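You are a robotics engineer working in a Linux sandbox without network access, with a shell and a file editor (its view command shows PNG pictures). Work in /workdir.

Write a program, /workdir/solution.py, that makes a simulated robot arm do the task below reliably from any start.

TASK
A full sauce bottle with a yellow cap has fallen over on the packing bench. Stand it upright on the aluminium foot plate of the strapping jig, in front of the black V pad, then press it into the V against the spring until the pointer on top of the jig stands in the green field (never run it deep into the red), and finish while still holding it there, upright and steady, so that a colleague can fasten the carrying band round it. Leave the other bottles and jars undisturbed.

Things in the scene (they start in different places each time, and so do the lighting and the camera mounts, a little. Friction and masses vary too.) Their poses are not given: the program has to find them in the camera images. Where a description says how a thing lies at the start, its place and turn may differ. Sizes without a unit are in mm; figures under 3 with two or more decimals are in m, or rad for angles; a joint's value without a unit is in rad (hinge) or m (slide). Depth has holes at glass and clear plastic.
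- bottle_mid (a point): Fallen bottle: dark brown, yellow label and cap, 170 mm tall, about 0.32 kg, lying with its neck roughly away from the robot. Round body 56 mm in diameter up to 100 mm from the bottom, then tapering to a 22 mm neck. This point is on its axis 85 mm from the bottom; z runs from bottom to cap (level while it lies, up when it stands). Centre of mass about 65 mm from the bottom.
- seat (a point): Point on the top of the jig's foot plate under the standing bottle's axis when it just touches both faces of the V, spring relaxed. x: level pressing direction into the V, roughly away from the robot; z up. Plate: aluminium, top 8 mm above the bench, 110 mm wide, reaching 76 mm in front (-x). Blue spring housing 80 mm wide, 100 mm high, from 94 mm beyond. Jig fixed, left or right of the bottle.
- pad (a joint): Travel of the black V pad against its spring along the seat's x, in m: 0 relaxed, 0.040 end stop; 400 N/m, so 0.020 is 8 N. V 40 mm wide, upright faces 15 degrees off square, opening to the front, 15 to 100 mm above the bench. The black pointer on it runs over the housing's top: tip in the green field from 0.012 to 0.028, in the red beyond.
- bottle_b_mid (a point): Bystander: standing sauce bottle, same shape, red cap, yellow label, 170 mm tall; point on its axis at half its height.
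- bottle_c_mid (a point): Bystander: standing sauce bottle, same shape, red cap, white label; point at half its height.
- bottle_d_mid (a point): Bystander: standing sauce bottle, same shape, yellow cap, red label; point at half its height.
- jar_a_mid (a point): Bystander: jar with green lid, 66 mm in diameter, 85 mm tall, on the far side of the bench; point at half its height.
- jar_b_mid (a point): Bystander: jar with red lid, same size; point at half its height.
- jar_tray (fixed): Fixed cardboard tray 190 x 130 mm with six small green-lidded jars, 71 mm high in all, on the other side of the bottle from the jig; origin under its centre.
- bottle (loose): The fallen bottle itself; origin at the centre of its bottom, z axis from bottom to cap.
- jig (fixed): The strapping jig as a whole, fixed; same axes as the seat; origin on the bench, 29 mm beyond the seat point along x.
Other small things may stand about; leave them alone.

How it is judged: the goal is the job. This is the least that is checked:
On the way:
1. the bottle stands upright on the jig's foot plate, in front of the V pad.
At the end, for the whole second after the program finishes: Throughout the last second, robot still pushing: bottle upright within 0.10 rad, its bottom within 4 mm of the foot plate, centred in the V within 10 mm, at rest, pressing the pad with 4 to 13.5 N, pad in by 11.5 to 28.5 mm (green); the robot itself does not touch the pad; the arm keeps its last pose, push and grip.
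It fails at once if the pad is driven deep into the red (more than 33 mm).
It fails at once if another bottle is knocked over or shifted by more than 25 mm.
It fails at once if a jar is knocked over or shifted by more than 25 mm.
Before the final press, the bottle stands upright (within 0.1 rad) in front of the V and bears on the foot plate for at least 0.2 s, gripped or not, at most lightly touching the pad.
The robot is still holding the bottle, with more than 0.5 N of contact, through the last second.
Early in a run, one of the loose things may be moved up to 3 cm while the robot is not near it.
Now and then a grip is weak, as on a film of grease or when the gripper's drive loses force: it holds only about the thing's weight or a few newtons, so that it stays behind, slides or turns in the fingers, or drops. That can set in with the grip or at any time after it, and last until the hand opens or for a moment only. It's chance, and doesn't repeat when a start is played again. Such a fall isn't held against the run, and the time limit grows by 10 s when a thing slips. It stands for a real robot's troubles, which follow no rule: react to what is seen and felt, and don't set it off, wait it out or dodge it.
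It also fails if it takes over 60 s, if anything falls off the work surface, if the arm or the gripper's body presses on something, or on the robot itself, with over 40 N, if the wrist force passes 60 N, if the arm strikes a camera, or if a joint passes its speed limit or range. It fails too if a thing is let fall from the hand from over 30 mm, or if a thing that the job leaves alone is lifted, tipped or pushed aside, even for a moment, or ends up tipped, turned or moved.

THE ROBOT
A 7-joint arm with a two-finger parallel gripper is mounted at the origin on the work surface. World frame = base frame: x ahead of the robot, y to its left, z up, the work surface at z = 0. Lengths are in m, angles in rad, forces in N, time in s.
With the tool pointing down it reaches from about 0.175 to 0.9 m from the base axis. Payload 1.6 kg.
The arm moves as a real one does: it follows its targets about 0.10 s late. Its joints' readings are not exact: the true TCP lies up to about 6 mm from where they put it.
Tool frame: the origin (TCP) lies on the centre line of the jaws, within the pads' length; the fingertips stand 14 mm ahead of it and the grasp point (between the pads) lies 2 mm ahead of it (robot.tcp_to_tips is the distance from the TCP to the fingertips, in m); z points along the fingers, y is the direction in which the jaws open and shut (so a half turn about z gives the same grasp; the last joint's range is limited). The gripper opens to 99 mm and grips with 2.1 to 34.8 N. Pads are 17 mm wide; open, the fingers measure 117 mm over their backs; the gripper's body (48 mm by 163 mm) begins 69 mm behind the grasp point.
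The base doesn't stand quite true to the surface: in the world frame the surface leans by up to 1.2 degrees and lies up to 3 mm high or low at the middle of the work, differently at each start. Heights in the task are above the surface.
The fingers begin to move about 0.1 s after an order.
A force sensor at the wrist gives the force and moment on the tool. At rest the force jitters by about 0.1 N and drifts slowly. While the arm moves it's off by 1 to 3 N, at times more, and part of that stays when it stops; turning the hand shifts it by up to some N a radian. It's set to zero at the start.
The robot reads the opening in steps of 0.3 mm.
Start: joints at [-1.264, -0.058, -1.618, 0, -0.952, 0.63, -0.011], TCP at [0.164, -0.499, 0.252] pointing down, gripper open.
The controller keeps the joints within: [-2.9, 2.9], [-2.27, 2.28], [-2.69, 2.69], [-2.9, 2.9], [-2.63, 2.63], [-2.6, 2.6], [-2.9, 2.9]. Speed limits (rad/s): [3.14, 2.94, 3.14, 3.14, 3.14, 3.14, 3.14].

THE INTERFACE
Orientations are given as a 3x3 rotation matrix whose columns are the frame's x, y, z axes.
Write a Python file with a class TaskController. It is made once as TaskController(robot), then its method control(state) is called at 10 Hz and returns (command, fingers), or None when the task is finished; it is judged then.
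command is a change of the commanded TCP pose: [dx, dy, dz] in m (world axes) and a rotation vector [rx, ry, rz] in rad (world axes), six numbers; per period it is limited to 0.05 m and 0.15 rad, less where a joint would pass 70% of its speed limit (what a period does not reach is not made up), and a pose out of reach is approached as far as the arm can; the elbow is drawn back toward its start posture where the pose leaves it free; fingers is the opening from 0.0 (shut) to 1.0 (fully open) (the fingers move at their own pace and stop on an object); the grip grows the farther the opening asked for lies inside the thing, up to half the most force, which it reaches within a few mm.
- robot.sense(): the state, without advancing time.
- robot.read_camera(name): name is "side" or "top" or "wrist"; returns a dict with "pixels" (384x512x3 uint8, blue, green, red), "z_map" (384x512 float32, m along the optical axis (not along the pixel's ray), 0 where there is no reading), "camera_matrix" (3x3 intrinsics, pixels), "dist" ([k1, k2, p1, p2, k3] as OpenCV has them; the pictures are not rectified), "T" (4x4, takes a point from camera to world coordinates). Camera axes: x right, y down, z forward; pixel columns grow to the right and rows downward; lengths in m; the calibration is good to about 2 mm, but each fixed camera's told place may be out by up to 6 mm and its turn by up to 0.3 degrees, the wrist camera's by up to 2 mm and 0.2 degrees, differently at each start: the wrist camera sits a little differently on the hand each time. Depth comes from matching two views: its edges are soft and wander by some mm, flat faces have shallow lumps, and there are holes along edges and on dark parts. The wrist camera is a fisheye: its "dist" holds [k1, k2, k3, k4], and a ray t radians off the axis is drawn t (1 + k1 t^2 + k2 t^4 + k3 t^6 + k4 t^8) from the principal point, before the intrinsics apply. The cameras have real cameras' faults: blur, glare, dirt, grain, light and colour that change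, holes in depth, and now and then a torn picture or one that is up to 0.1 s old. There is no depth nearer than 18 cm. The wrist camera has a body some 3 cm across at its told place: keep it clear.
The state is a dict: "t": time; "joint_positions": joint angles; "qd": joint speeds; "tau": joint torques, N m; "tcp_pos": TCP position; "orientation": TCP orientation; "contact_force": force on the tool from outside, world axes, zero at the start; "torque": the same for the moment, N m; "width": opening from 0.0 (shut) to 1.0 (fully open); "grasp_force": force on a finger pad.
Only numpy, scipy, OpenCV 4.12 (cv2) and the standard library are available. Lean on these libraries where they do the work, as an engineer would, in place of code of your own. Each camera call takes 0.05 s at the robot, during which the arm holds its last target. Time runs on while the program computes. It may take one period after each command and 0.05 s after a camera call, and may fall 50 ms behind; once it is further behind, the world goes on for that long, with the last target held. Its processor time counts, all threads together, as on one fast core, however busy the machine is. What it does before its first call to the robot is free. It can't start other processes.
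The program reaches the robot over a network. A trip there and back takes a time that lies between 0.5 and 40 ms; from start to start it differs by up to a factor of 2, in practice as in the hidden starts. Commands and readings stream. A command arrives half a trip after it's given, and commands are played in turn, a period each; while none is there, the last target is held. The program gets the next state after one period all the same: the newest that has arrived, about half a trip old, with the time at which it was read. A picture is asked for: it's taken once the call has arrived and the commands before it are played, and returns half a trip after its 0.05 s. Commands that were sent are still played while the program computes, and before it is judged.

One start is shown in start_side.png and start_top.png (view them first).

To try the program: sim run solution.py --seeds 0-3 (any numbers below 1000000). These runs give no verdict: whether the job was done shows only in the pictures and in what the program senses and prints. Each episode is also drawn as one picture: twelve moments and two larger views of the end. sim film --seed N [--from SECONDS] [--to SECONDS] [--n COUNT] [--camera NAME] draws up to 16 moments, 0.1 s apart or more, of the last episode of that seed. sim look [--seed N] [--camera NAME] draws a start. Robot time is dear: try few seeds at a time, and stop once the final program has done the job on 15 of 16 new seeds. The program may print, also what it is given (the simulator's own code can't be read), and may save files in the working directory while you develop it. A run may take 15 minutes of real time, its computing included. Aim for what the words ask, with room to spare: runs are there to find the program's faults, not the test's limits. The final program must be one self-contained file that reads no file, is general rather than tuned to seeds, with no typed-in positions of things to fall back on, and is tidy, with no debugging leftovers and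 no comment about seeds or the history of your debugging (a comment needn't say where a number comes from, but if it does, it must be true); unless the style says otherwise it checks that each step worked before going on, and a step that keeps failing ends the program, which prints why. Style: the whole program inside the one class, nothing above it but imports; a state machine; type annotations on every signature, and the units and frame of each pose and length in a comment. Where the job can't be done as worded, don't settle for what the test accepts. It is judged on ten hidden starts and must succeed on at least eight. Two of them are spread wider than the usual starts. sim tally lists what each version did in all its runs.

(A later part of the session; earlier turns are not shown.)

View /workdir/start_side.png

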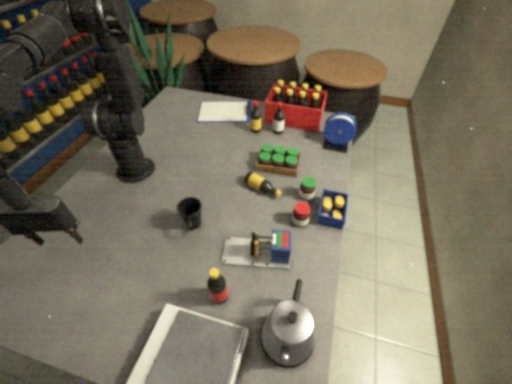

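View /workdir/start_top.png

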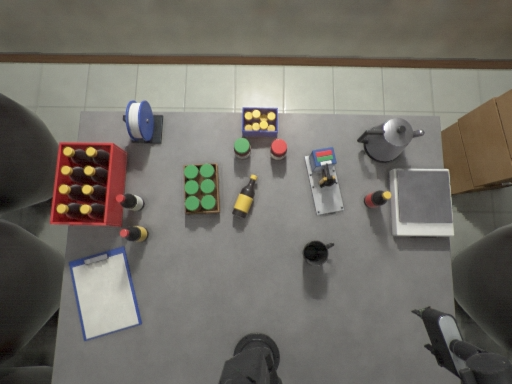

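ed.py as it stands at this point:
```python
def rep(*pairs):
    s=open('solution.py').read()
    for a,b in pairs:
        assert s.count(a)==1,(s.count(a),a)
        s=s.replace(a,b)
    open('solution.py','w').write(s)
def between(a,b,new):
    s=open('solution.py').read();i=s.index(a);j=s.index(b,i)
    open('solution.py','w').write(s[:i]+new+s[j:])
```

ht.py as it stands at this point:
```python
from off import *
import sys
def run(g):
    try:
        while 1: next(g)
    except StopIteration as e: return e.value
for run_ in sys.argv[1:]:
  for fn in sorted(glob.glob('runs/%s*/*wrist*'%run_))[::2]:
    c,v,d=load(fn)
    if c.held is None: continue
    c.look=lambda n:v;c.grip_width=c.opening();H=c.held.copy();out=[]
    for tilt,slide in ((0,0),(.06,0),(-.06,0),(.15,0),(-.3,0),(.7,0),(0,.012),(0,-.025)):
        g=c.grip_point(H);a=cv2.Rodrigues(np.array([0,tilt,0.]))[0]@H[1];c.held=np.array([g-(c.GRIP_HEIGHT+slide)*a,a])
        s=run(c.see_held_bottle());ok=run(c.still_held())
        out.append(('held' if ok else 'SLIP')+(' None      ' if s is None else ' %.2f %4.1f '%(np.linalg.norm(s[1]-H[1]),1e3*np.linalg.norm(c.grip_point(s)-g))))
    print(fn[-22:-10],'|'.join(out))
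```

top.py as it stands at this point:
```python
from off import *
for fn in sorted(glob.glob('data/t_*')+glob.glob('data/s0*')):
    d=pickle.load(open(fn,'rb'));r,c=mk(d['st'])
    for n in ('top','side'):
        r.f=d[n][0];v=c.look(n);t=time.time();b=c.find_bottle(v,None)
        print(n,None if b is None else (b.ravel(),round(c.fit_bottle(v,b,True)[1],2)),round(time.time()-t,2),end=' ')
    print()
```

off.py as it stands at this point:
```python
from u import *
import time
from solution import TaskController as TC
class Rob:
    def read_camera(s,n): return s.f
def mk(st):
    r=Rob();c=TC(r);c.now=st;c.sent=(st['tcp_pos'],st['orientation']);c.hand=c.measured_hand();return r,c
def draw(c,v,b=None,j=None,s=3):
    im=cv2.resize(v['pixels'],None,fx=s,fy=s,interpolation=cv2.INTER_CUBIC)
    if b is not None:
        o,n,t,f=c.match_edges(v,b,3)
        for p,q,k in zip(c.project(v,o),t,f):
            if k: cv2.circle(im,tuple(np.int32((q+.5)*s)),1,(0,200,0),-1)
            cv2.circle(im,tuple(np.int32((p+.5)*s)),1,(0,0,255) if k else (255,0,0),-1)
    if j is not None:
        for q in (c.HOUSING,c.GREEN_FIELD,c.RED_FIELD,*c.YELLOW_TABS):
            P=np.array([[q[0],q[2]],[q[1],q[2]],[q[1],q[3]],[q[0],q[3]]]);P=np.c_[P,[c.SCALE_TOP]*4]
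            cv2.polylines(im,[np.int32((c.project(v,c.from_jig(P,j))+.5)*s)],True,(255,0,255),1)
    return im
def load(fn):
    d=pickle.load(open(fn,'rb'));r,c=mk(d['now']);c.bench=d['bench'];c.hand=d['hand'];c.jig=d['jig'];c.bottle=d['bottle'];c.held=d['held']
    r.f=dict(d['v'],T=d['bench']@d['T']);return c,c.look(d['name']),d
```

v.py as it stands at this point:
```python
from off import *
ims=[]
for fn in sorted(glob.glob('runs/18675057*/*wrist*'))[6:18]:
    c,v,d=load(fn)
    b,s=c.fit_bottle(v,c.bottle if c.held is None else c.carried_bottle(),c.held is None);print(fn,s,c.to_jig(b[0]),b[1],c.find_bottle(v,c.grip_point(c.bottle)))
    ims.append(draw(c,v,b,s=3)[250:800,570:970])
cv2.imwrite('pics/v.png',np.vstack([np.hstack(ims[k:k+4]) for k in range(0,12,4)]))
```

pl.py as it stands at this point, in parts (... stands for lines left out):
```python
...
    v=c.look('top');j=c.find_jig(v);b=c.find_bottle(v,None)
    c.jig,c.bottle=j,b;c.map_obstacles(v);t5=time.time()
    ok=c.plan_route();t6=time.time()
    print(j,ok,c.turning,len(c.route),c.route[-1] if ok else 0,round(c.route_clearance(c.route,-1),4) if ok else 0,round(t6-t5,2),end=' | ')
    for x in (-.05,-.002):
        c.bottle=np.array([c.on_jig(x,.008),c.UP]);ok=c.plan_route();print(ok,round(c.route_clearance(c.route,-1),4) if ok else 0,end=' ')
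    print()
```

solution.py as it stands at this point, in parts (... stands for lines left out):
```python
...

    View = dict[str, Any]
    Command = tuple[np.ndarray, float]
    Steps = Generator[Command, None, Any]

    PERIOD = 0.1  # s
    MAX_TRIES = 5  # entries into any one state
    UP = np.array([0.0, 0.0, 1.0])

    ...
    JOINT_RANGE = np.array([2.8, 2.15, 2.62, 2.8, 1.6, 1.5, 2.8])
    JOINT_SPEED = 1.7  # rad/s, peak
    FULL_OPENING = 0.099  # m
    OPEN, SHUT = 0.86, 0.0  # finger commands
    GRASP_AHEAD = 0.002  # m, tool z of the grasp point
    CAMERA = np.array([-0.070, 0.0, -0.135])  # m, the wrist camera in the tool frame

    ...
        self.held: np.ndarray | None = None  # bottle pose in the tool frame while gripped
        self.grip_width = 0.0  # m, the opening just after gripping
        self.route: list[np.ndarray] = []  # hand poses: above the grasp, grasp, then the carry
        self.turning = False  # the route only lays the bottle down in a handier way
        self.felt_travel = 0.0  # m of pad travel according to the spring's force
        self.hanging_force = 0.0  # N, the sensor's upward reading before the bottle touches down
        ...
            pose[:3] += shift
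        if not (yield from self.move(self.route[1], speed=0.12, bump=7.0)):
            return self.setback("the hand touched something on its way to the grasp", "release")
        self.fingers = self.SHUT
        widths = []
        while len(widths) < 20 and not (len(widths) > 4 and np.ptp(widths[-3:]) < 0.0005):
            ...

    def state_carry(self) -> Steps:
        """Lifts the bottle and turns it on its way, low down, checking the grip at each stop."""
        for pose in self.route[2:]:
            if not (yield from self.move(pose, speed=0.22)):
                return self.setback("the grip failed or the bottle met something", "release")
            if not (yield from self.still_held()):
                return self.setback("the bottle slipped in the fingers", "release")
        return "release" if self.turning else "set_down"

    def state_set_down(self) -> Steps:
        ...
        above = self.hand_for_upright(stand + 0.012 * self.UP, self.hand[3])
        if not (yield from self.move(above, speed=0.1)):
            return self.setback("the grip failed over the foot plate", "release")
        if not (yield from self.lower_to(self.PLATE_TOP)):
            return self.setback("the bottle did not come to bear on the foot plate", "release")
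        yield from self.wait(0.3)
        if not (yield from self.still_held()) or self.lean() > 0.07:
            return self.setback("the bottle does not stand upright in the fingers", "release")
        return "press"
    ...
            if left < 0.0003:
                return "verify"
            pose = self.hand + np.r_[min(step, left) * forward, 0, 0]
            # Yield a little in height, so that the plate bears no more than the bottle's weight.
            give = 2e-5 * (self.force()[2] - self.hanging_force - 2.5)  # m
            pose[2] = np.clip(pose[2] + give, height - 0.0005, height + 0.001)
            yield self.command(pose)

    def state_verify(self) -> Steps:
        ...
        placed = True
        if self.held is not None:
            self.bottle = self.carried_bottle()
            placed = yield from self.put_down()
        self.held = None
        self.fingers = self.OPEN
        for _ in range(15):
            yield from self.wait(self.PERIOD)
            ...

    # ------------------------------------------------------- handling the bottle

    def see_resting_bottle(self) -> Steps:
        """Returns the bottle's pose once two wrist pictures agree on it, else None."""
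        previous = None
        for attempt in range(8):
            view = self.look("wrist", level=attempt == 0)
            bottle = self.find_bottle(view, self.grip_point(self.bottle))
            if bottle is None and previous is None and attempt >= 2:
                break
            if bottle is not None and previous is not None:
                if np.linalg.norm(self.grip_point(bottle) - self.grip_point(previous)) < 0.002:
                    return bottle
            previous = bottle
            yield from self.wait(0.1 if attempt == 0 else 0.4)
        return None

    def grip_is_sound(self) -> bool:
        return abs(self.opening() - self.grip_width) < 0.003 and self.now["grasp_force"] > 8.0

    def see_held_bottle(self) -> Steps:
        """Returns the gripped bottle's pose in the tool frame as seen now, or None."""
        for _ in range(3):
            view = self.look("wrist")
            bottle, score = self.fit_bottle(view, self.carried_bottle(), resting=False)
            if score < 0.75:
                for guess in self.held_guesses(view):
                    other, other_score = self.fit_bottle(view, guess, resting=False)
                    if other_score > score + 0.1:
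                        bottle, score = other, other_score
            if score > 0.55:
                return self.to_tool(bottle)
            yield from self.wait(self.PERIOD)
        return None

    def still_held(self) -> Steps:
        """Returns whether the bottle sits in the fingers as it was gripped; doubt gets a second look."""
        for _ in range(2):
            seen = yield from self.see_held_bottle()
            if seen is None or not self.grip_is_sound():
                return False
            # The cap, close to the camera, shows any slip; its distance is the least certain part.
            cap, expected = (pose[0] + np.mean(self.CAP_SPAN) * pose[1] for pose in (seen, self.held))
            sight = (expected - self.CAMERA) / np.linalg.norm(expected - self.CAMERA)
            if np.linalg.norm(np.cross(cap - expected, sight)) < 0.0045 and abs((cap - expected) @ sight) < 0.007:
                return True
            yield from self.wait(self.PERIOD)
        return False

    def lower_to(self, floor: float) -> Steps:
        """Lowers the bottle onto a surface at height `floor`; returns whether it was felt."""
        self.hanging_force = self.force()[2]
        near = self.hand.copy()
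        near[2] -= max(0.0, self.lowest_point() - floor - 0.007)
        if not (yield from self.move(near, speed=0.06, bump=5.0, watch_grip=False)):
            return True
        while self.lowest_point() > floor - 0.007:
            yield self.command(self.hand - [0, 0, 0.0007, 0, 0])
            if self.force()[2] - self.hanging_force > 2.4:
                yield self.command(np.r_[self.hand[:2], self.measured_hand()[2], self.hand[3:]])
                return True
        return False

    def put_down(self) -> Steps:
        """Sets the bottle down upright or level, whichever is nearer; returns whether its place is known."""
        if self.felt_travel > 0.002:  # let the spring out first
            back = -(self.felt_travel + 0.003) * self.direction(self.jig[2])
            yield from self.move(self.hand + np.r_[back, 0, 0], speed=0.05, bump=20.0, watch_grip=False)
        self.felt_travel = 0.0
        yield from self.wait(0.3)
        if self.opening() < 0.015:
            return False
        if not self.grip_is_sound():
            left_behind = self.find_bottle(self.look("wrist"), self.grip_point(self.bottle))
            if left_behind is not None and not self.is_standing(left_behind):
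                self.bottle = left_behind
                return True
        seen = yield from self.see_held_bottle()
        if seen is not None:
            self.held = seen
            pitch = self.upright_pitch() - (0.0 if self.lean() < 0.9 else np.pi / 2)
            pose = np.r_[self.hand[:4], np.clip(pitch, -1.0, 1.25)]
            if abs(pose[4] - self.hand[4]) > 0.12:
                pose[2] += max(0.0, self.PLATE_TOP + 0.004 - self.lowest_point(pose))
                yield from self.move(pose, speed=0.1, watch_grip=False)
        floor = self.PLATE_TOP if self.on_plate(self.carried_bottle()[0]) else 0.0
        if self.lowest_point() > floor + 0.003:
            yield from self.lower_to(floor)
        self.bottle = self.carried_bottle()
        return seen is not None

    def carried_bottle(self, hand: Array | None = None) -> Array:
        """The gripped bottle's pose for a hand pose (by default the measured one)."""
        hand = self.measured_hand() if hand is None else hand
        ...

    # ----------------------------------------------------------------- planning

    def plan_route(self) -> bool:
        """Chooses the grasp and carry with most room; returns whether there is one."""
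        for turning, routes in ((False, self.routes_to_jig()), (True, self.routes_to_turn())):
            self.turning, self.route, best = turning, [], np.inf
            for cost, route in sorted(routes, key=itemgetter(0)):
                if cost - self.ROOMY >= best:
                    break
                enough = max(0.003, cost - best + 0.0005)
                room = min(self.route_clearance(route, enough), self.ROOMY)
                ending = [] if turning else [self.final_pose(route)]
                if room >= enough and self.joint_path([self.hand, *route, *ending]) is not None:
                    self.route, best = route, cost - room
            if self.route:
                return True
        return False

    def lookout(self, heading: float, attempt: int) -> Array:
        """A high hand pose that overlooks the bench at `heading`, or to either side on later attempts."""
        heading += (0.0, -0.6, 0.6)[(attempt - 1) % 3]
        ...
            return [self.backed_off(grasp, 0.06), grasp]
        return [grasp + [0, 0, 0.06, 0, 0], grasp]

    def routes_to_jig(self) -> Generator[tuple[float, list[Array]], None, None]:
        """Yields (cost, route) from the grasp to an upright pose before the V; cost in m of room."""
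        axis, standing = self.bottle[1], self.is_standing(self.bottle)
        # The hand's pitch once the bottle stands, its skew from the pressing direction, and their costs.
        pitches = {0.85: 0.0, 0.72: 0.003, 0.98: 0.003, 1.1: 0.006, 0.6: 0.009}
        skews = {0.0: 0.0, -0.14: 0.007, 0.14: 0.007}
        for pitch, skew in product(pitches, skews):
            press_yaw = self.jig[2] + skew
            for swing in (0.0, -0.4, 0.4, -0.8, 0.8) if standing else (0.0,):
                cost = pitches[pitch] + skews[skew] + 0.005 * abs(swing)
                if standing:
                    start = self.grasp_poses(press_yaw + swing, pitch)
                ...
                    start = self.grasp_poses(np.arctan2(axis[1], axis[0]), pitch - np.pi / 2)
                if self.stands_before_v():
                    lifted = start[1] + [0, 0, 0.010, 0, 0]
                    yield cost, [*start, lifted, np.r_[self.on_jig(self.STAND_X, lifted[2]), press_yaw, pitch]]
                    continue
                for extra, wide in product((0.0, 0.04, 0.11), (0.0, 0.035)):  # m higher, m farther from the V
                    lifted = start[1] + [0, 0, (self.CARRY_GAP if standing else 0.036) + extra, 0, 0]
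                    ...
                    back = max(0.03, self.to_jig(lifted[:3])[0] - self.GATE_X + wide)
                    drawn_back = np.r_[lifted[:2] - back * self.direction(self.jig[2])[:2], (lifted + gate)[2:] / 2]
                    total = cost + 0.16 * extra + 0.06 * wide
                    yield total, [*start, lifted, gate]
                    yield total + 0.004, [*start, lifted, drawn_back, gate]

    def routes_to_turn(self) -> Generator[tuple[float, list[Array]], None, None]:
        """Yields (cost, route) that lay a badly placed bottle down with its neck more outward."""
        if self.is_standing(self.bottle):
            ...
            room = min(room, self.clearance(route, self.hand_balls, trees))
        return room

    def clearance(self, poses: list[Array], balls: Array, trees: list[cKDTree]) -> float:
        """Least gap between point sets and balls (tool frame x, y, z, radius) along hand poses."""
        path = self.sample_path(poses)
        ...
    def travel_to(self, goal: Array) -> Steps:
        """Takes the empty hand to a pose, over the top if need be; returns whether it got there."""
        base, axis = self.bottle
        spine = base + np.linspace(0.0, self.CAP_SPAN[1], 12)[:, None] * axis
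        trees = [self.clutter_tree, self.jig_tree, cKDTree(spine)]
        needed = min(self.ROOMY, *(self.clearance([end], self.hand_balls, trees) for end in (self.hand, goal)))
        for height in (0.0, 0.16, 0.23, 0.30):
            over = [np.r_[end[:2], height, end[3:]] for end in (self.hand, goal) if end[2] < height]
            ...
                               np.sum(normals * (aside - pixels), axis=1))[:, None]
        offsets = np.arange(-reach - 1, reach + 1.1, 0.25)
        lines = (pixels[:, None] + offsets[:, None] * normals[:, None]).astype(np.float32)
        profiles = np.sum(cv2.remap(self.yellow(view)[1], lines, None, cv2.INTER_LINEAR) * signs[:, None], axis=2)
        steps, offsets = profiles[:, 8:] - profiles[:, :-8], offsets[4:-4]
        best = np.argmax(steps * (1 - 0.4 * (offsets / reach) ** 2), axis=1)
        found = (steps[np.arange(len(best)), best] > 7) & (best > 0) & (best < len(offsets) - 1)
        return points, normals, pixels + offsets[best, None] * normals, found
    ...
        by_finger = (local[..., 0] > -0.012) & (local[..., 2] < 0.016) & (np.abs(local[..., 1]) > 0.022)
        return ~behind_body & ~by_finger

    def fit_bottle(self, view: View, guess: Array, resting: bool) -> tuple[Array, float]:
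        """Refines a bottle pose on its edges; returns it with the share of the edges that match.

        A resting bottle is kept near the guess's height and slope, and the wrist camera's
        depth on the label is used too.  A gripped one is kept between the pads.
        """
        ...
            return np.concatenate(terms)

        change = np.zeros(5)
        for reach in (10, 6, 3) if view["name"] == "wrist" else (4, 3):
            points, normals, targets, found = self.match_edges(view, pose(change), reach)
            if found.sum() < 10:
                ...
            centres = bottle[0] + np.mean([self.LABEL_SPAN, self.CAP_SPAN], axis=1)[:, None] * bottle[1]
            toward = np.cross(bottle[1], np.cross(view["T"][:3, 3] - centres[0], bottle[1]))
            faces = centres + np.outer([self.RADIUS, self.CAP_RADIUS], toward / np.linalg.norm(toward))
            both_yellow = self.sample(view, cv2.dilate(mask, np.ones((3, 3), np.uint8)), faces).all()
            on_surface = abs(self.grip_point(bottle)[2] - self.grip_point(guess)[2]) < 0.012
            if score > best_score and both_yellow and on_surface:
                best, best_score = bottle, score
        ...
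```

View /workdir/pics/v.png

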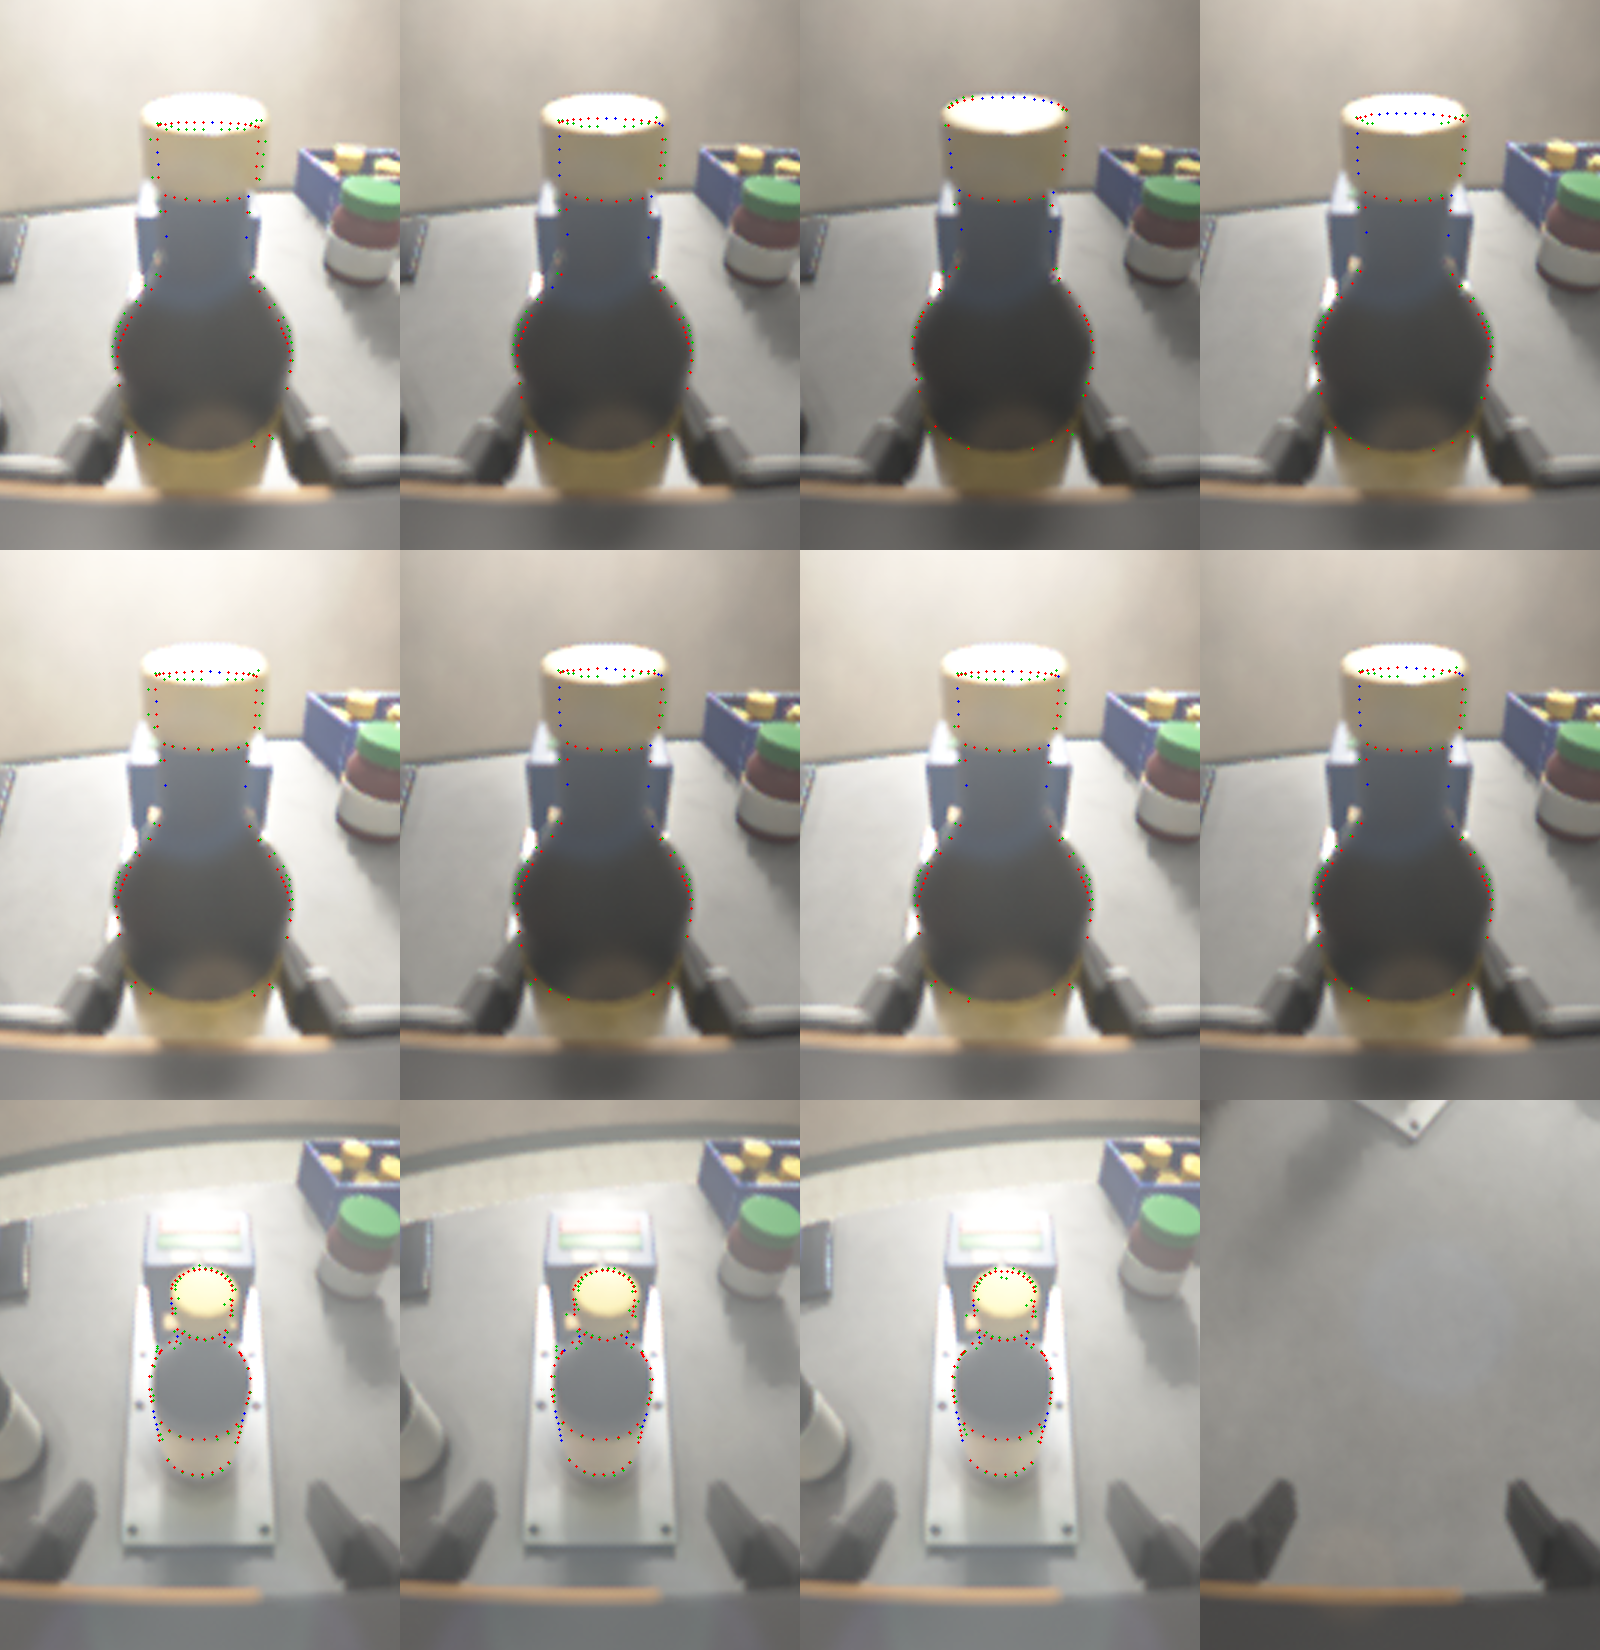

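```bash
cd /workdir; export OMP_NUM_THREADS=1 OPENBLAS_NUM_THREADS=1; python3 - <<'E'
from ed import *
between('    def plan_route','    def lookout','''    def plan_route(self) -> bool:
        """Chooses the grasp and carry with most room for their cost; returns whether there is one."""
        options = [(*option, False) for option in self.routes_to_jig()]
        options += [(*option, True) for option in self.routes_to_relay()]
        best = np.inf
        for cost, route, sequel, relaying in sorted(options, key=itemgetter(0)):
            enough = max(0.003, cost - best + 0.0005)
            if enough > self.ROOMY:
                break
            room = min(self.route_clearance(route, sequel, relaying, enough), self.ROOMY)
            poses = [self.hand, *route] if relaying else [self.hand, *route, sequel]
            if room >= enough and self.joint_path(poses) is not None:
                self.route, self.relaying, best = route, relaying, cost - room
        return best < np.inf

''')
between('    def routes_to_turn','    def clearance','''    def routes_to_relay(self) -> Options:
        """Routes that lay an awkwardly placed bottle down again, in the clear and neck outward.

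        The sequel is the usual grasp at the new place.
        """
        if self.is_standing(self.bottle):
            return
        neck = np.arctan2(self.bottle[1, 1], self.bottle[1, 0])
        shifts = (0.0, -0.06, 0.06, -0.12, 0.12)  # m
        turns = {-np.clip(neck, -2.2, 2.2): 0.0, -np.clip(neck, -1.3, 1.3): 0.0}
        yaws = (neck, neck - np.copysign(np.pi, neck))
        for yaw, turn, dx, dy, extra in product(yaws, turns, shifts, shifts, (0.0, 0.08)):
            start = self.grasp_poses(yaw, 0.0)
            lifted = start[1] + [0, 0, self.CARRY_GAP + extra, 0, 0]
            moved = lifted + [dx, dy, 0, turn, 0]
            lowered = [moved - [0, 0, extra, 0, 0]] if extra else []
            if 0.40 < np.hypot(*moved[:2]) < 0.66 and not self.on_plate(moved[:3], margin=0.07):
                cost = 0.017 + 0.02 * np.hypot(dx, dy) + 0.16 * extra + 0.002 * (abs(yaw) + abs(neck + turn))
                yield cost, [*start, lifted, moved, *lowered], np.r_[moved[:2], self.RADIUS, neck + turn, -0.7]

    def route_clearance(self, route: list[Array], sequel: Array, relaying: bool, enough: float) -> float:
        """The least gap between obstacles and the hand or its load along a route and at its sequel.

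        Returns early once the gap is known to be less than `enough`.
        """
        grasp = route[1]
        load = self.bottle_balls(*(self.bottle - [grasp[:3], np.zeros(3)]) @ self.hand_axes(grasp))
        trees = [self.clutter_tree, self.jig_tree]
        room = self.clearance([grasp], self.hand_balls, trees)
        if room >= enough and relaying:
            room = min(room, self.clearance([sequel], self.hand_balls, trees))
        elif room >= enough:
            room = min(room, self.clearance([route[-1], sequel], np.vstack([self.hand_balls, load]), trees[:1]))
        if room >= enough:
            # The bottle may start out touching something, as long as it gets no closer.
            avoid = trees[:1] if self.stands_before_v() else trees
            allowance = max(0.0, 0.012 - self.clearance([grasp], load, avoid))
            room = min(room, self.clearance(route[1:], load, avoid) + allowance,
                       self.clearance(route[-1:], load, avoid))
        if room >= enough:
            room = min(room, self.clearance(route, self.hand_balls, trees))
        return room

''')
between('    def put_down','    def carried_bottle','''    def put_down(self) -> Steps:
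        """Sets the bottle down upright or level, whichever is nearer; returns whether its place is known."""
        if self.felt_travel > 0.002:  # let the spring out first
            back = -(self.felt_travel + 0.003) * self.direction(self.jig[2])
            yield from self.move(self.hand + np.r_[back, 0, 0], speed=0.05, bump=20.0, watch_grip=False)
        self.felt_travel = 0.0
        yield from self.wait(0.3)
        if self.hand_is_empty():
            return False
        seen = yield from self.see_held_bottle()
        if seen is not None:
            self.held = seen
            aim, leeway = (0.0, 0.12) if self.lean() < 0.9 else (np.pi / 2, 0.3)  # rad from upright
            pose = np.r_[self.hand[:4], np.clip(self.upright_pitch() - aim, -1.0, 1.25)]
            if abs(pose[4] - self.hand[4]) > leeway:
                pose[2] += max(0.0, self.PLATE_TOP + 0.004 - self.lowest_point(pose))
                yield from self.move(pose, speed=0.1, bump=6.0, watch_grip=False)
        floor = self.PLATE_TOP if self.on_plate(self.carried_bottle()[0]) else 0.0
        if self.lowest_point() > floor + 0.003 and not self.hand_is_empty():
            yield from self.lower_to(floor)
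        self.bottle = self.carried_bottle()
        return seen is not None and not self.hand_is_empty()

''')
between('    def see_resting_bottle','    def still_held','''    def see_resting_bottle(self) -> Steps:
        """Returns the bottle's pose once two wrist pictures agree on it, else None."""
        previous, last = None, self.grip_point(self.bottle)
        for attempt in range(8):
            view = self.look("wrist", level=attempt == 0)
            bottle = self.find_bottle(view, last)
            if bottle is None:  # glare may hide its colours while its edges still show
                fitted, score = self.fit_bottle(view, self.settled(self.bottle), resting=True)
                if score > 0.75 and np.linalg.norm(self.grip_point(fitted) - last) < 0.03:
                    bottle = fitted
            if bottle is None and previous is None and attempt >= 2:
                break
            if bottle is not None and previous is not None:
                if np.linalg.norm(self.grip_point(bottle) - self.grip_point(previous)) < 0.002:
                    return bottle
            previous = bottle
            yield from self.wait(0.1 if attempt == 0 else 0.4)
        return None

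    def settled(self, bottle: Array) -> Array:
        """The pose in which a bottle let go near the surface comes to rest."""
        base, axis = bottle
        floor = self.PLATE_TOP * self.on_plate(self.grip_point(bottle))
        if self.is_standing(bottle):
            return np.array([np.r_[base[:2], floor], self.UP])
        return np.array([np.r_[base[:2], floor + self.RADIUS], self.direction(np.arctan2(axis[1], axis[0]))])

    def grip_is_sound(self) -> bool:
        return abs(self.opening() - self.grip_width) < 0.002 and self.now["grasp_force"] > 8.0

    def hand_is_empty(self) -> bool:
        return self.opening() < self.GRIP * self.FULL_OPENING + 0.0012

    def see_held_bottle(self) -> Steps:
        """Returns the gripped bottle's pose in the tool frame as seen now, or None."""
        for _ in range(3):
            view, expected = self.look("wrist"), self.carried_bottle()
            bottle, score = self.fit_bottle(view, expected, resting=False, reaches=(4, 3))
            if score < 0.8:
                for guess in (expected, *self.held_guesses(view)):
                    other, other_score = self.fit_bottle(view, guess, resting=False)
                    if other_score > score + 0.05:
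                        bottle, score = other, other_score
            if score > 0.55:
                return self.to_tool(bottle)
            yield from self.wait(self.PERIOD)
        return None

''')
rep(
('''    Steps = Generator[Command, None, Any]
''','''    Steps = Generator[Command, None, Any]
    # A cost (m of clearance it is worth), a route of hand poses, and a hand pose that follows it.
    Options = Generator[tuple[float, list[Array], Array], None, None]
'''),
('''    def routes_to_jig(self) -> Generator[tuple[float, list[Array]], None, None]:
        """Yields (cost, route) from the grasp to an upright pose before the V; cost in m of room."""''','''    def routes_to_jig(self) -> Options:
        """Routes from the grasp to an upright pose before the V; the sequel is the end of the press."""'''),
('''            press_yaw = self.jig[2] + skew
''','''            press_yaw = self.jig[2] + skew
            pressed = np.r_[self.on_jig(self.PAD_GOAL, self.PLATE_TOP + self.GRIP_HEIGHT), press_yaw, pitch]
'''),
('''                    yield cost, [*start, lifted, np.r_[self.on_jig(self.STAND_X, lifted[2]), press_yaw, pitch]]
''','''                    lined_up = np.r_[self.on_jig(self.STAND_X, lifted[2]), press_yaw, pitch]
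                    yield cost, [*start, lifted, lined_up], pressed
'''),
('[*start, lifted, gate]\n','[*start, lifted, gate], pressed\n'),
('[*start, lifted, drawn_back, gate]\n','[*start, lifted, drawn_back, gate], pressed\n'),
('turns = {-np.clip(neck, -2.2, 2.2): 0.0, -np.clip(neck, -1.3, 1.3): 0.0}','turns = sorted({-np.clip(neck, -most, most) for most in (1.3, 2.2)})'),
('self.turning = False  #','self.relaying = False  #'),
('"release" if self.turning','"release" if self.relaying'),
('    OPEN, SHUT = 0.86, 0.0  # finger commands\n','''    OPEN = 0.86  # finger command
    GRIP = 0.48  # finger command: deep enough for full force, yet it cannot squeeze the bottle out
'''),
('self.fingers = self.SHUT','self.fingers = self.GRIP'),
('''        for pose in self.route[2:]:
            if not (yield from self.move(pose, speed=0.22)):''','''        for pose in self.route[2:]:
            upright_move = np.linalg.norm((pose - self.hand)[:2]) < 0.01
            if not (yield from self.move(pose, speed=0.10 if upright_move else 0.22)):'''),
('upright_move = ','vertical = '),('if upright_move','if vertical'),
('''        if not (yield from self.lower_to(self.PLATE_TOP)):
            return self.setback("the bottle did not come to bear on the foot plate", "release")
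        yield from self.wait(0.3)
''','''        if not (yield from self.lower_to(self.PLATE_TOP)) or not (yield from self.let_bear()):
            return self.setback("the bottle did not come to bear on the foot plate", "release")
'''),
('''    def put_down(self)''','''    def height_give(self, load: float) -> float:
        """A step in height (m) that brings the surface's push on the bottle toward `load` (N)."""
        return 2.5e-5 * float(np.clip(self.force()[2] - self.hanging_force - load, -8.0, 8.0))

    def let_bear(self) -> Steps:
        """Hands the bottle's weight over to the surface; returns whether it has borne it for 0.5 s."""
        borne = 0
        for _ in range(30):
            yield self.command(self.hand + [0, 0, self.height_give(4.0), 0, 0])
            borne = borne + 1 if self.force()[2] - self.hanging_force > 2.2 else 0
            if borne >= 6:
                return True
        return False

    def put_down(self)'''),
('''            # Yield a little in height, so that the plate bears no more than the bottle's weight.
            give = 2e-5 * (self.force()[2] - self.hanging_force - 2.5)  # m
            pose[2] = np.clip(pose[2] + give, height - 0.0005, height + 0.001)
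''','''            pose[2] = np.clip(pose[2] + self.height_give(3.0), height - 0.0005, height + 0.001)
'''),
('speed=0.06, bump=5.0','speed=0.04, bump=5.0'),
('while self.lowest_point() > floor - 0.007:','while self.lowest_point() > floor - 0.007 and not self.hand_is_empty():'),
('self.measured_hand()[2], self.hand[3:]])','self.measured_hand()[2] - 0.0001, self.hand[3:]])'),
('''        spine = base + np.linspace(0.0, self.CAP_SPAN[1], 12)[:, None] * axis
        trees = [self.clutter_tree, self.jig_tree, cKDTree(spine)]
''','''        along, angle = np.mgrid[0:self.CAP_SPAN[1]:15j, 0:2 * np.pi:13j].reshape(2, -1, 1)
        around = np.hstack([np.cos(angle), np.sin(angle)]) @ np.linalg.svd(axis[None])[2][1:]
        trees = [self.clutter_tree, self.jig_tree, cKDTree(base + along * axis + self.PROFILE(along) * around)]
'''),
('''    def fit_bottle(self, view: View, guess: Array, resting: bool) -> tuple[Array, float]:''','''    def fit_bottle(self, view: View, guess: Array, resting: bool,
                   reaches: tuple[int, ...] = (10, 6, 3)) -> tuple[Array, float]:'''),
('for reach in (10, 6, 3) if','for reach in reaches if'),
('''        A resting bottle is kept near''','''        `reaches` are the wrist camera's search ranges (pixels) in successive rounds.
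        A resting bottle is kept near'''),
('''        profiles = np.sum(cv2.remap(self.yellow(view)[1], lines, None, cv2.INTER_LINEAR) * signs[:, None], axis=2)
        steps, offsets = profiles[:, 8:] - profiles[:, :-8], offsets[4:-4]
''','''        profiles = cv2.remap(self.yellow(view)[1], lines, None, cv2.INTER_LINEAR)
        rises, offsets = profiles[:, 8:] - profiles[:, :-8], offsets[4:-4]
        # Glare can bleach the yellow, so on its border a step in brightness counts either way.
        steps = np.sum(rises * signs[:, None], axis=2) + 0.5 * np.abs(rises[..., 1] * signs[:, :1])
'''),
('''            both_yellow = self.sample(view, cv2.dilate(mask, np.ones((3, 3), np.uint8)), faces).all()
''','''            blue, green, red = self.sample(view, view["colour"], faces).T
            both_yellow = np.all(green - blue > np.maximum(3.0, 0.35 * (red - blue)))
'''),
('''            placed = yield from self.put_down()
''','''            placed = yield from self.put_down()
            self.bottle = self.settled(self.bottle)
'''),
('self.fit_bottle(view, self.settled(self.bottle), resting=True)','self.fit_bottle(view, self.bottle, resting=True)'),
)
s=open('dbg.txt').read()
s=s.replace("'room %.4f' % min(s.route_clearance(s.route, -1), 1)","'room %.4f' % min(s.route_clearance(s.route, s.route[-1], True, -1), 1), s.relaying")
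open('dbg.txt','w').write(s)
E
sed -i 's/c.turning/c.relaying/; s/c.route_clearance(c.route,-1)/c.route_clearance(c.route,c.route[-1],True,-1)/g' pl.py
python3 pl.py; python3 ht.py 18338782 18338990 18675057 18703665 18674989_481; python3 top.py | grep -c None
cat > v.py <<'E'
from off import *
for fn in sorted(glob.glob('runs/*/*inspect_bottle_wrist*')+glob.glob('runs/*/*search*')):
    c,v,d=load(fn);b=c.find_bottle(v,c.grip_point(c.bottle))
    print(fn[5:],None if b is None else (round(c.fit_bottle(v,b,True)[1],2),b.ravel()))
E
python3 v.py | awk 'NR%2==0 || /None/'
```

```text
[ 0.541   0.2775 -0.2591] True False 4 [ 0.4927  0.2903  0.091  -0.2591  0.72  ] inf 0.22 | True inf True inf 
[ 0.6021 -0.3326  0.0465] True False 4 [ 0.5521 -0.3349  0.091   0.0465  0.85  ] inf 0.11 | True inf True inf 
[ 0.6188  0.2676 -0.2104] True False 4 [ 0.5699  0.278   0.091  -0.2104  1.1   ] inf 0.31 | True inf True inf 
[ 0.6067 -0.2941  0.2291] True False 4 [ 0.558  -0.3054  0.131   0.2291  0.85  ] inf 0.43 | True 0.0157 True 0.0157 
[ 0.6172  0.1667 -0.2099] True False 4 [ 0.5683  0.1771  0.091  -0.2099  0.85  ] inf 0.12 | True inf True inf 
[ 0.535  -0.2383 -0.1314] True False 4 [ 0.4854 -0.2318  0.091  -0.1314  0.85  ] inf 0.12 | True inf True inf 
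[ 0.6172 -0.3059 -0.1076] True False 4 [ 0.5675 -0.3006  0.091  -0.1076  1.1   ] 0.012 0.24 | True inf True 0.0174 
[ 0.6255  0.2245 -0.0612] True False 4 [ 0.5756  0.2276  0.091  -0.0612  0.85  ] inf 0.11 | True inf True inf 
[0.5608 0.1717 0.1401] True False 4 [0.5113 0.1647 0.091  0.1401 0.85  ] inf 0.18 | True inf True inf 
[ 0.6524 -0.2383  0.1314] True False 4 [ 0.6028 -0.2449  0.091   0.1314  0.85  ] inf 0.19 | True inf True inf 
[ 0.641   0.2516 -0.1814] True False 4 [ 0.5918  0.2606  0.091  -0.1814  1.1   ] 0.0151 0.37 | True inf True inf 
[ 0.624   0.2016 -0.2372] True False 4 [ 0.5754  0.2133  0.091  -0.2372  1.1   ] 0.017 0.43 | True inf True inf 
192/09_carry held 0.03  2.1 |held 0.03  1.6 |SLIP 0.03  1.5 |SLIP 0.03  1.6 |SLIP 0.03  1.6 |SLIP 0.03  1.6 |SLIP 0.01  6.6 |SLIP 0.03  1.6 
/11_set_down held 0.03  2.0 |held 0.03  2.0 |SLIP 0.03  2.0 |SLIP 0.03  2.0 |SLIP 0.03  2.0 |SLIP 0.03  2.0 |SLIP 0.03  2.0 |SLIP 0.03  2.0 
/17_set_down held 0.04  4.3 |SLIP 0.03  4.0 |held 0.05  5.9 |SLIP None      |SLIP 0.32  8.4 |SLIP None      |SLIP 0.04  4.8 |SLIP None      
_192/21_done held 0.01  3.4 |SLIP 0.02  3.5 |held 0.02  3.2 |SLIP 0.02  3.5 |SLIP 0.02  3.5 |SLIP 0.02  3.5 |SLIP 0.01  3.7 |SLIP 0.02  3.5 
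908/09_carry held 0.02  2.8 |held 0.03  3.8 |SLIP 0.01  2.1 |SLIP 0.01  2.1 |SLIP 0.01  2.1 |SLIP 0.01  2.1 |SLIP 0.07  7.9 |SLIP 0.01  2.1 
908/11_carry held 0.08  8.5 |held 0.03  3.8 |SLIP 0.00  2.1 |SLIP 0.00  2.1 |SLIP 0.00  2.1 |SLIP 0.00  2.1 |SLIP 0.06  6.2 |SLIP 0.00  2.1 
8/13_release held 0.03  3.6 |held 0.05  5.0 |SLIP 0.02  3.0 |SLIP 0.02  3.0 |SLIP 0.02  3.0 |SLIP 0.02  3.0 |SLIP 0.05  5.8 |SLIP 0.02  3.0 
260/09_carry held 0.01  2.2 |held 0.01  2.2 |held 0.12  3.7 |SLIP 0.02  2.4 |SLIP 0.27  8.7 |SLIP None      |SLIP 0.16  8.2 |SLIP None      
260/11_carry held 0.01  2.0 |held 0.01  2.1 |held 0.06  2.6 |SLIP 0.01  2.1 |SLIP None      |SLIP None      |SLIP 0.18  8.3 |SLIP None      
/13_set_down held 0.00  1.7 |held 0.01  1.9 |held 0.10  4.5 |SLIP 0.01  2.0 |held 0.35  8.8 |SLIP None      |SLIP 0.30  8.0 |SLIP None      
0/15_release held 0.01  2.1 |held 0.01  2.2 |held 0.09  3.3 |SLIP 0.01  2.2 |held 0.35  8.7 |SLIP None      |SLIP 0.10  6.0 |SLIP None      
323/09_carry held 0.02  1.8 |held 0.02  2.1 |held 0.11  3.9 |SLIP 0.01  1.7 |SLIP 0.01  1.2 |SLIP 0.01  1.2 |SLIP 0.01  1.2 |SLIP 0.01  1.2 
23/11_verify held 0.01  1.9 |held 0.01  1.7 |held 0.00  1.9 |SLIP 0.02  1.5 |SLIP 0.01  1.9 |SLIP 0.01  1.9 |SLIP 0.01  1.9 |SLIP 0.01  1.9 
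481/09_carry held 0.03  5.4 |held 0.04  5.4 |SLIP 0.02  4.5 |SLIP 0.32  8.2 |SLIP 0.01  4.3 |SLIP 0.01  4.3 |SLIP 0.01  4.3 |SLIP 0.01  4.3 
81/11_verify held 0.03  4.7 |held 0.04  4.2 |SLIP 0.02  4.1 |SLIP 0.30  6.0 |SLIP 0.01  3.5 |SLIP 0.01  3.5 |SLIP 0.01  3.5 |SLIP 0.01  3.5 
0
18137995_5/06_inspect_bottle_wrist.pkl (1.0, array([ 0.4342, -0.0218,  0.0278,  0.9988,  0.0485, -0.    ]))
18137995_5/09_inspect_bottle_wrist.pkl (0.99, array([ 0.4344, -0.0216,  0.0279,  0.999 ,  0.0442, -0.    ]))
18137995_5/12_inspect_bottle_wrist.pkl (1.0, array([ 0.4344, -0.0218,  0.0278,  0.9989,  0.0469, -0.    ]))
18137995_5/15_inspect_bottle_wrist.pkl (1.0, array([ 0.4343, -0.0218,  0.0276,  0.9989,  0.0474, -0.    ]))
18137995_5/18_inspect_bottle_wrist.pkl (1.0, array([ 0.4343, -0.0218,  0.0278,  0.9989,  0.0473, -0.    ]))
18338782_192/06_inspect_bottle_wrist.pkl (1.0, array([ 0.4342, -0.0218,  0.0278,  0.9988,  0.0476, -0.    ]))
18338782_192/14_inspect_bottle_wrist.pkl (0.86, array([0.5262, 0.279 , 0.0093, 0.    , 0.    , 1.    ]))
18338990_908/06_inspect_bottle_wrist.pkl (1.0, array([ 0.5169,  0.0552,  0.0279,  0.9579, -0.2871, -0.    ]))
18338990_908/16_search_top.pkl (0.97, array([ 0.5632, -0.3031,  0.0078,  0.    ,  0.    ,  1.    ]))
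18338990_908/18_inspect_bottle_wrist.pkl (0.9, array([ 0.5649, -0.3158,  0.0093,  0.    ,  0.    ,  1.    ]))
18338990_908/20_search_top.pkl (0.96, array([ 0.5632, -0.3031,  0.0078,  0.    ,  0.    ,  1.    ]))
18338990_908/22_inspect_bottle_wrist.pkl (0.89, array([ 0.5646, -0.3159,  0.0101,  0.    ,  0.    ,  1.    ]))
18338990_908/23_search_wrist.pkl None
18338990_908/24_search_top.pkl (0.94, array([ 0.5629, -0.3028,  0.0078,  0.    ,  0.    ,  1.    ]))
18338990_908/26_inspect_bottle_wrist.pkl (0.89, array([ 0.5646, -0.316 ,  0.0099,  0.    ,  0.    ,  1.    ]))
18338990_908/28_search_top.pkl (0.97, array([ 0.5631, -0.303 ,  0.0078,  0.    ,  0.    ,  1.    ]))
18338990_908/30_inspect_bottle_wrist.pkl (0.9, array([ 0.5645, -0.316 ,  0.0095,  0.    ,  0.    ,  1.    ]))
18338990_908/32_search_top.pkl (0.96, array([ 0.5631, -0.3031,  0.0078,  0.    ,  0.    ,  1.    ]))
18674989_481/06_inspect_bottle_wrist.pkl (1.0, array([ 0.517 ,  0.055 ,  0.0281,  0.9585, -0.2851, -0.    ]))
18674989_982/06_inspect_bottle_wrist.pkl (1.0, array([ 0.4526, -0.0275,  0.0279,  0.9997, -0.0236, -0.    ]))
18674989_982/11_inspect_bottle_wrist.pkl (0.99, array([ 0.4632,  0.0508,  0.0282,  0.9992, -0.039 , -0.    ]))
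18674989_982/13_inspect_bottle_wrist.pkl (1.0, array([ 0.4631,  0.0536,  0.0282,  0.9992, -0.0396, -0.    ]))
18674989_982/15_inspect_bottle_wrist.pkl (1.0, array([ 0.4631,  0.0512,  0.0279,  0.9994, -0.0354, -0.    ]))
18675057_260/05_inspect_bottle_wrist.pkl (0.99, array([ 0.5708, -0.021 ,  0.0274,  0.9732,  0.2299, -0.    ]))
18675057_260/17_inspect_bottle_wrist.pkl (0.93, array([0.6126, 0.2678, 0.0071, 0.    , 0.    , 1.    ]))
18675057_260/19_inspect_bottle_wrist.pkl (0.9, array([0.6128, 0.2675, 0.0066, 0.    , 0.    , 1.    ]))
18675057_260/21_inspect_bottle_wrist.pkl (0.92, array([0.6123, 0.2676, 0.0086, 0.    , 0.    , 1.    ]))
18675057_260/23_inspect_bottle_wrist.pkl (0.91, array([0.6124, 0.2676, 0.008 , 0.    , 0.    , 1.    ]))
18675057_260/25_inspect_bottle_wrist.pkl (0.91, array([0.6126, 0.2677, 0.0077, 0.    , 0.    , 1.    ]))
18675057_260/27_inspect_bottle_wrist.pkl (0.94, array([0.6119, 0.2676, 0.0077, 0.    , 0.    , 1.    ]))
18675057_260/28_search_wrist.pkl None
18675057_260/29_search_top.pkl (0.94, array([0.6154, 0.2651, 0.008 , 0.    , 0.    , 1.    ]))
18675057_260/31_inspect_bottle_wrist.pkl (0.9, array([0.6127, 0.2679, 0.0075, 0.    , 0.    , 1.    ]))
18675057_260/33_search_wrist.pkl (0.85, array([0.6134, 0.2615, 0.0082, 0.    , 0.    , 1.    ]))
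18675218_99/06_inspect_bottle_wrist.pkl (1.0, array([ 0.4889, -0.0969,  0.0282,  0.9957,  0.0924, -0.    ]))
18675218_99/10_inspect_bottle_wrist.pkl (1.0, array([ 0.4843, -0.0428,  0.0283,  0.9959,  0.0906, -0.    ]))
18703665_323/06_inspect_bottle_wrist.pkl (1.0, array([ 0.581 , -0.0267,  0.0275,  0.9559, -0.2937, -0.    ]))
18720140_124/06_inspect_bottle_wrist.pkl (0.99, array([ 0.4497, -0.0194,  0.0277,  0.9869,  0.1611, -0.    ]))
```

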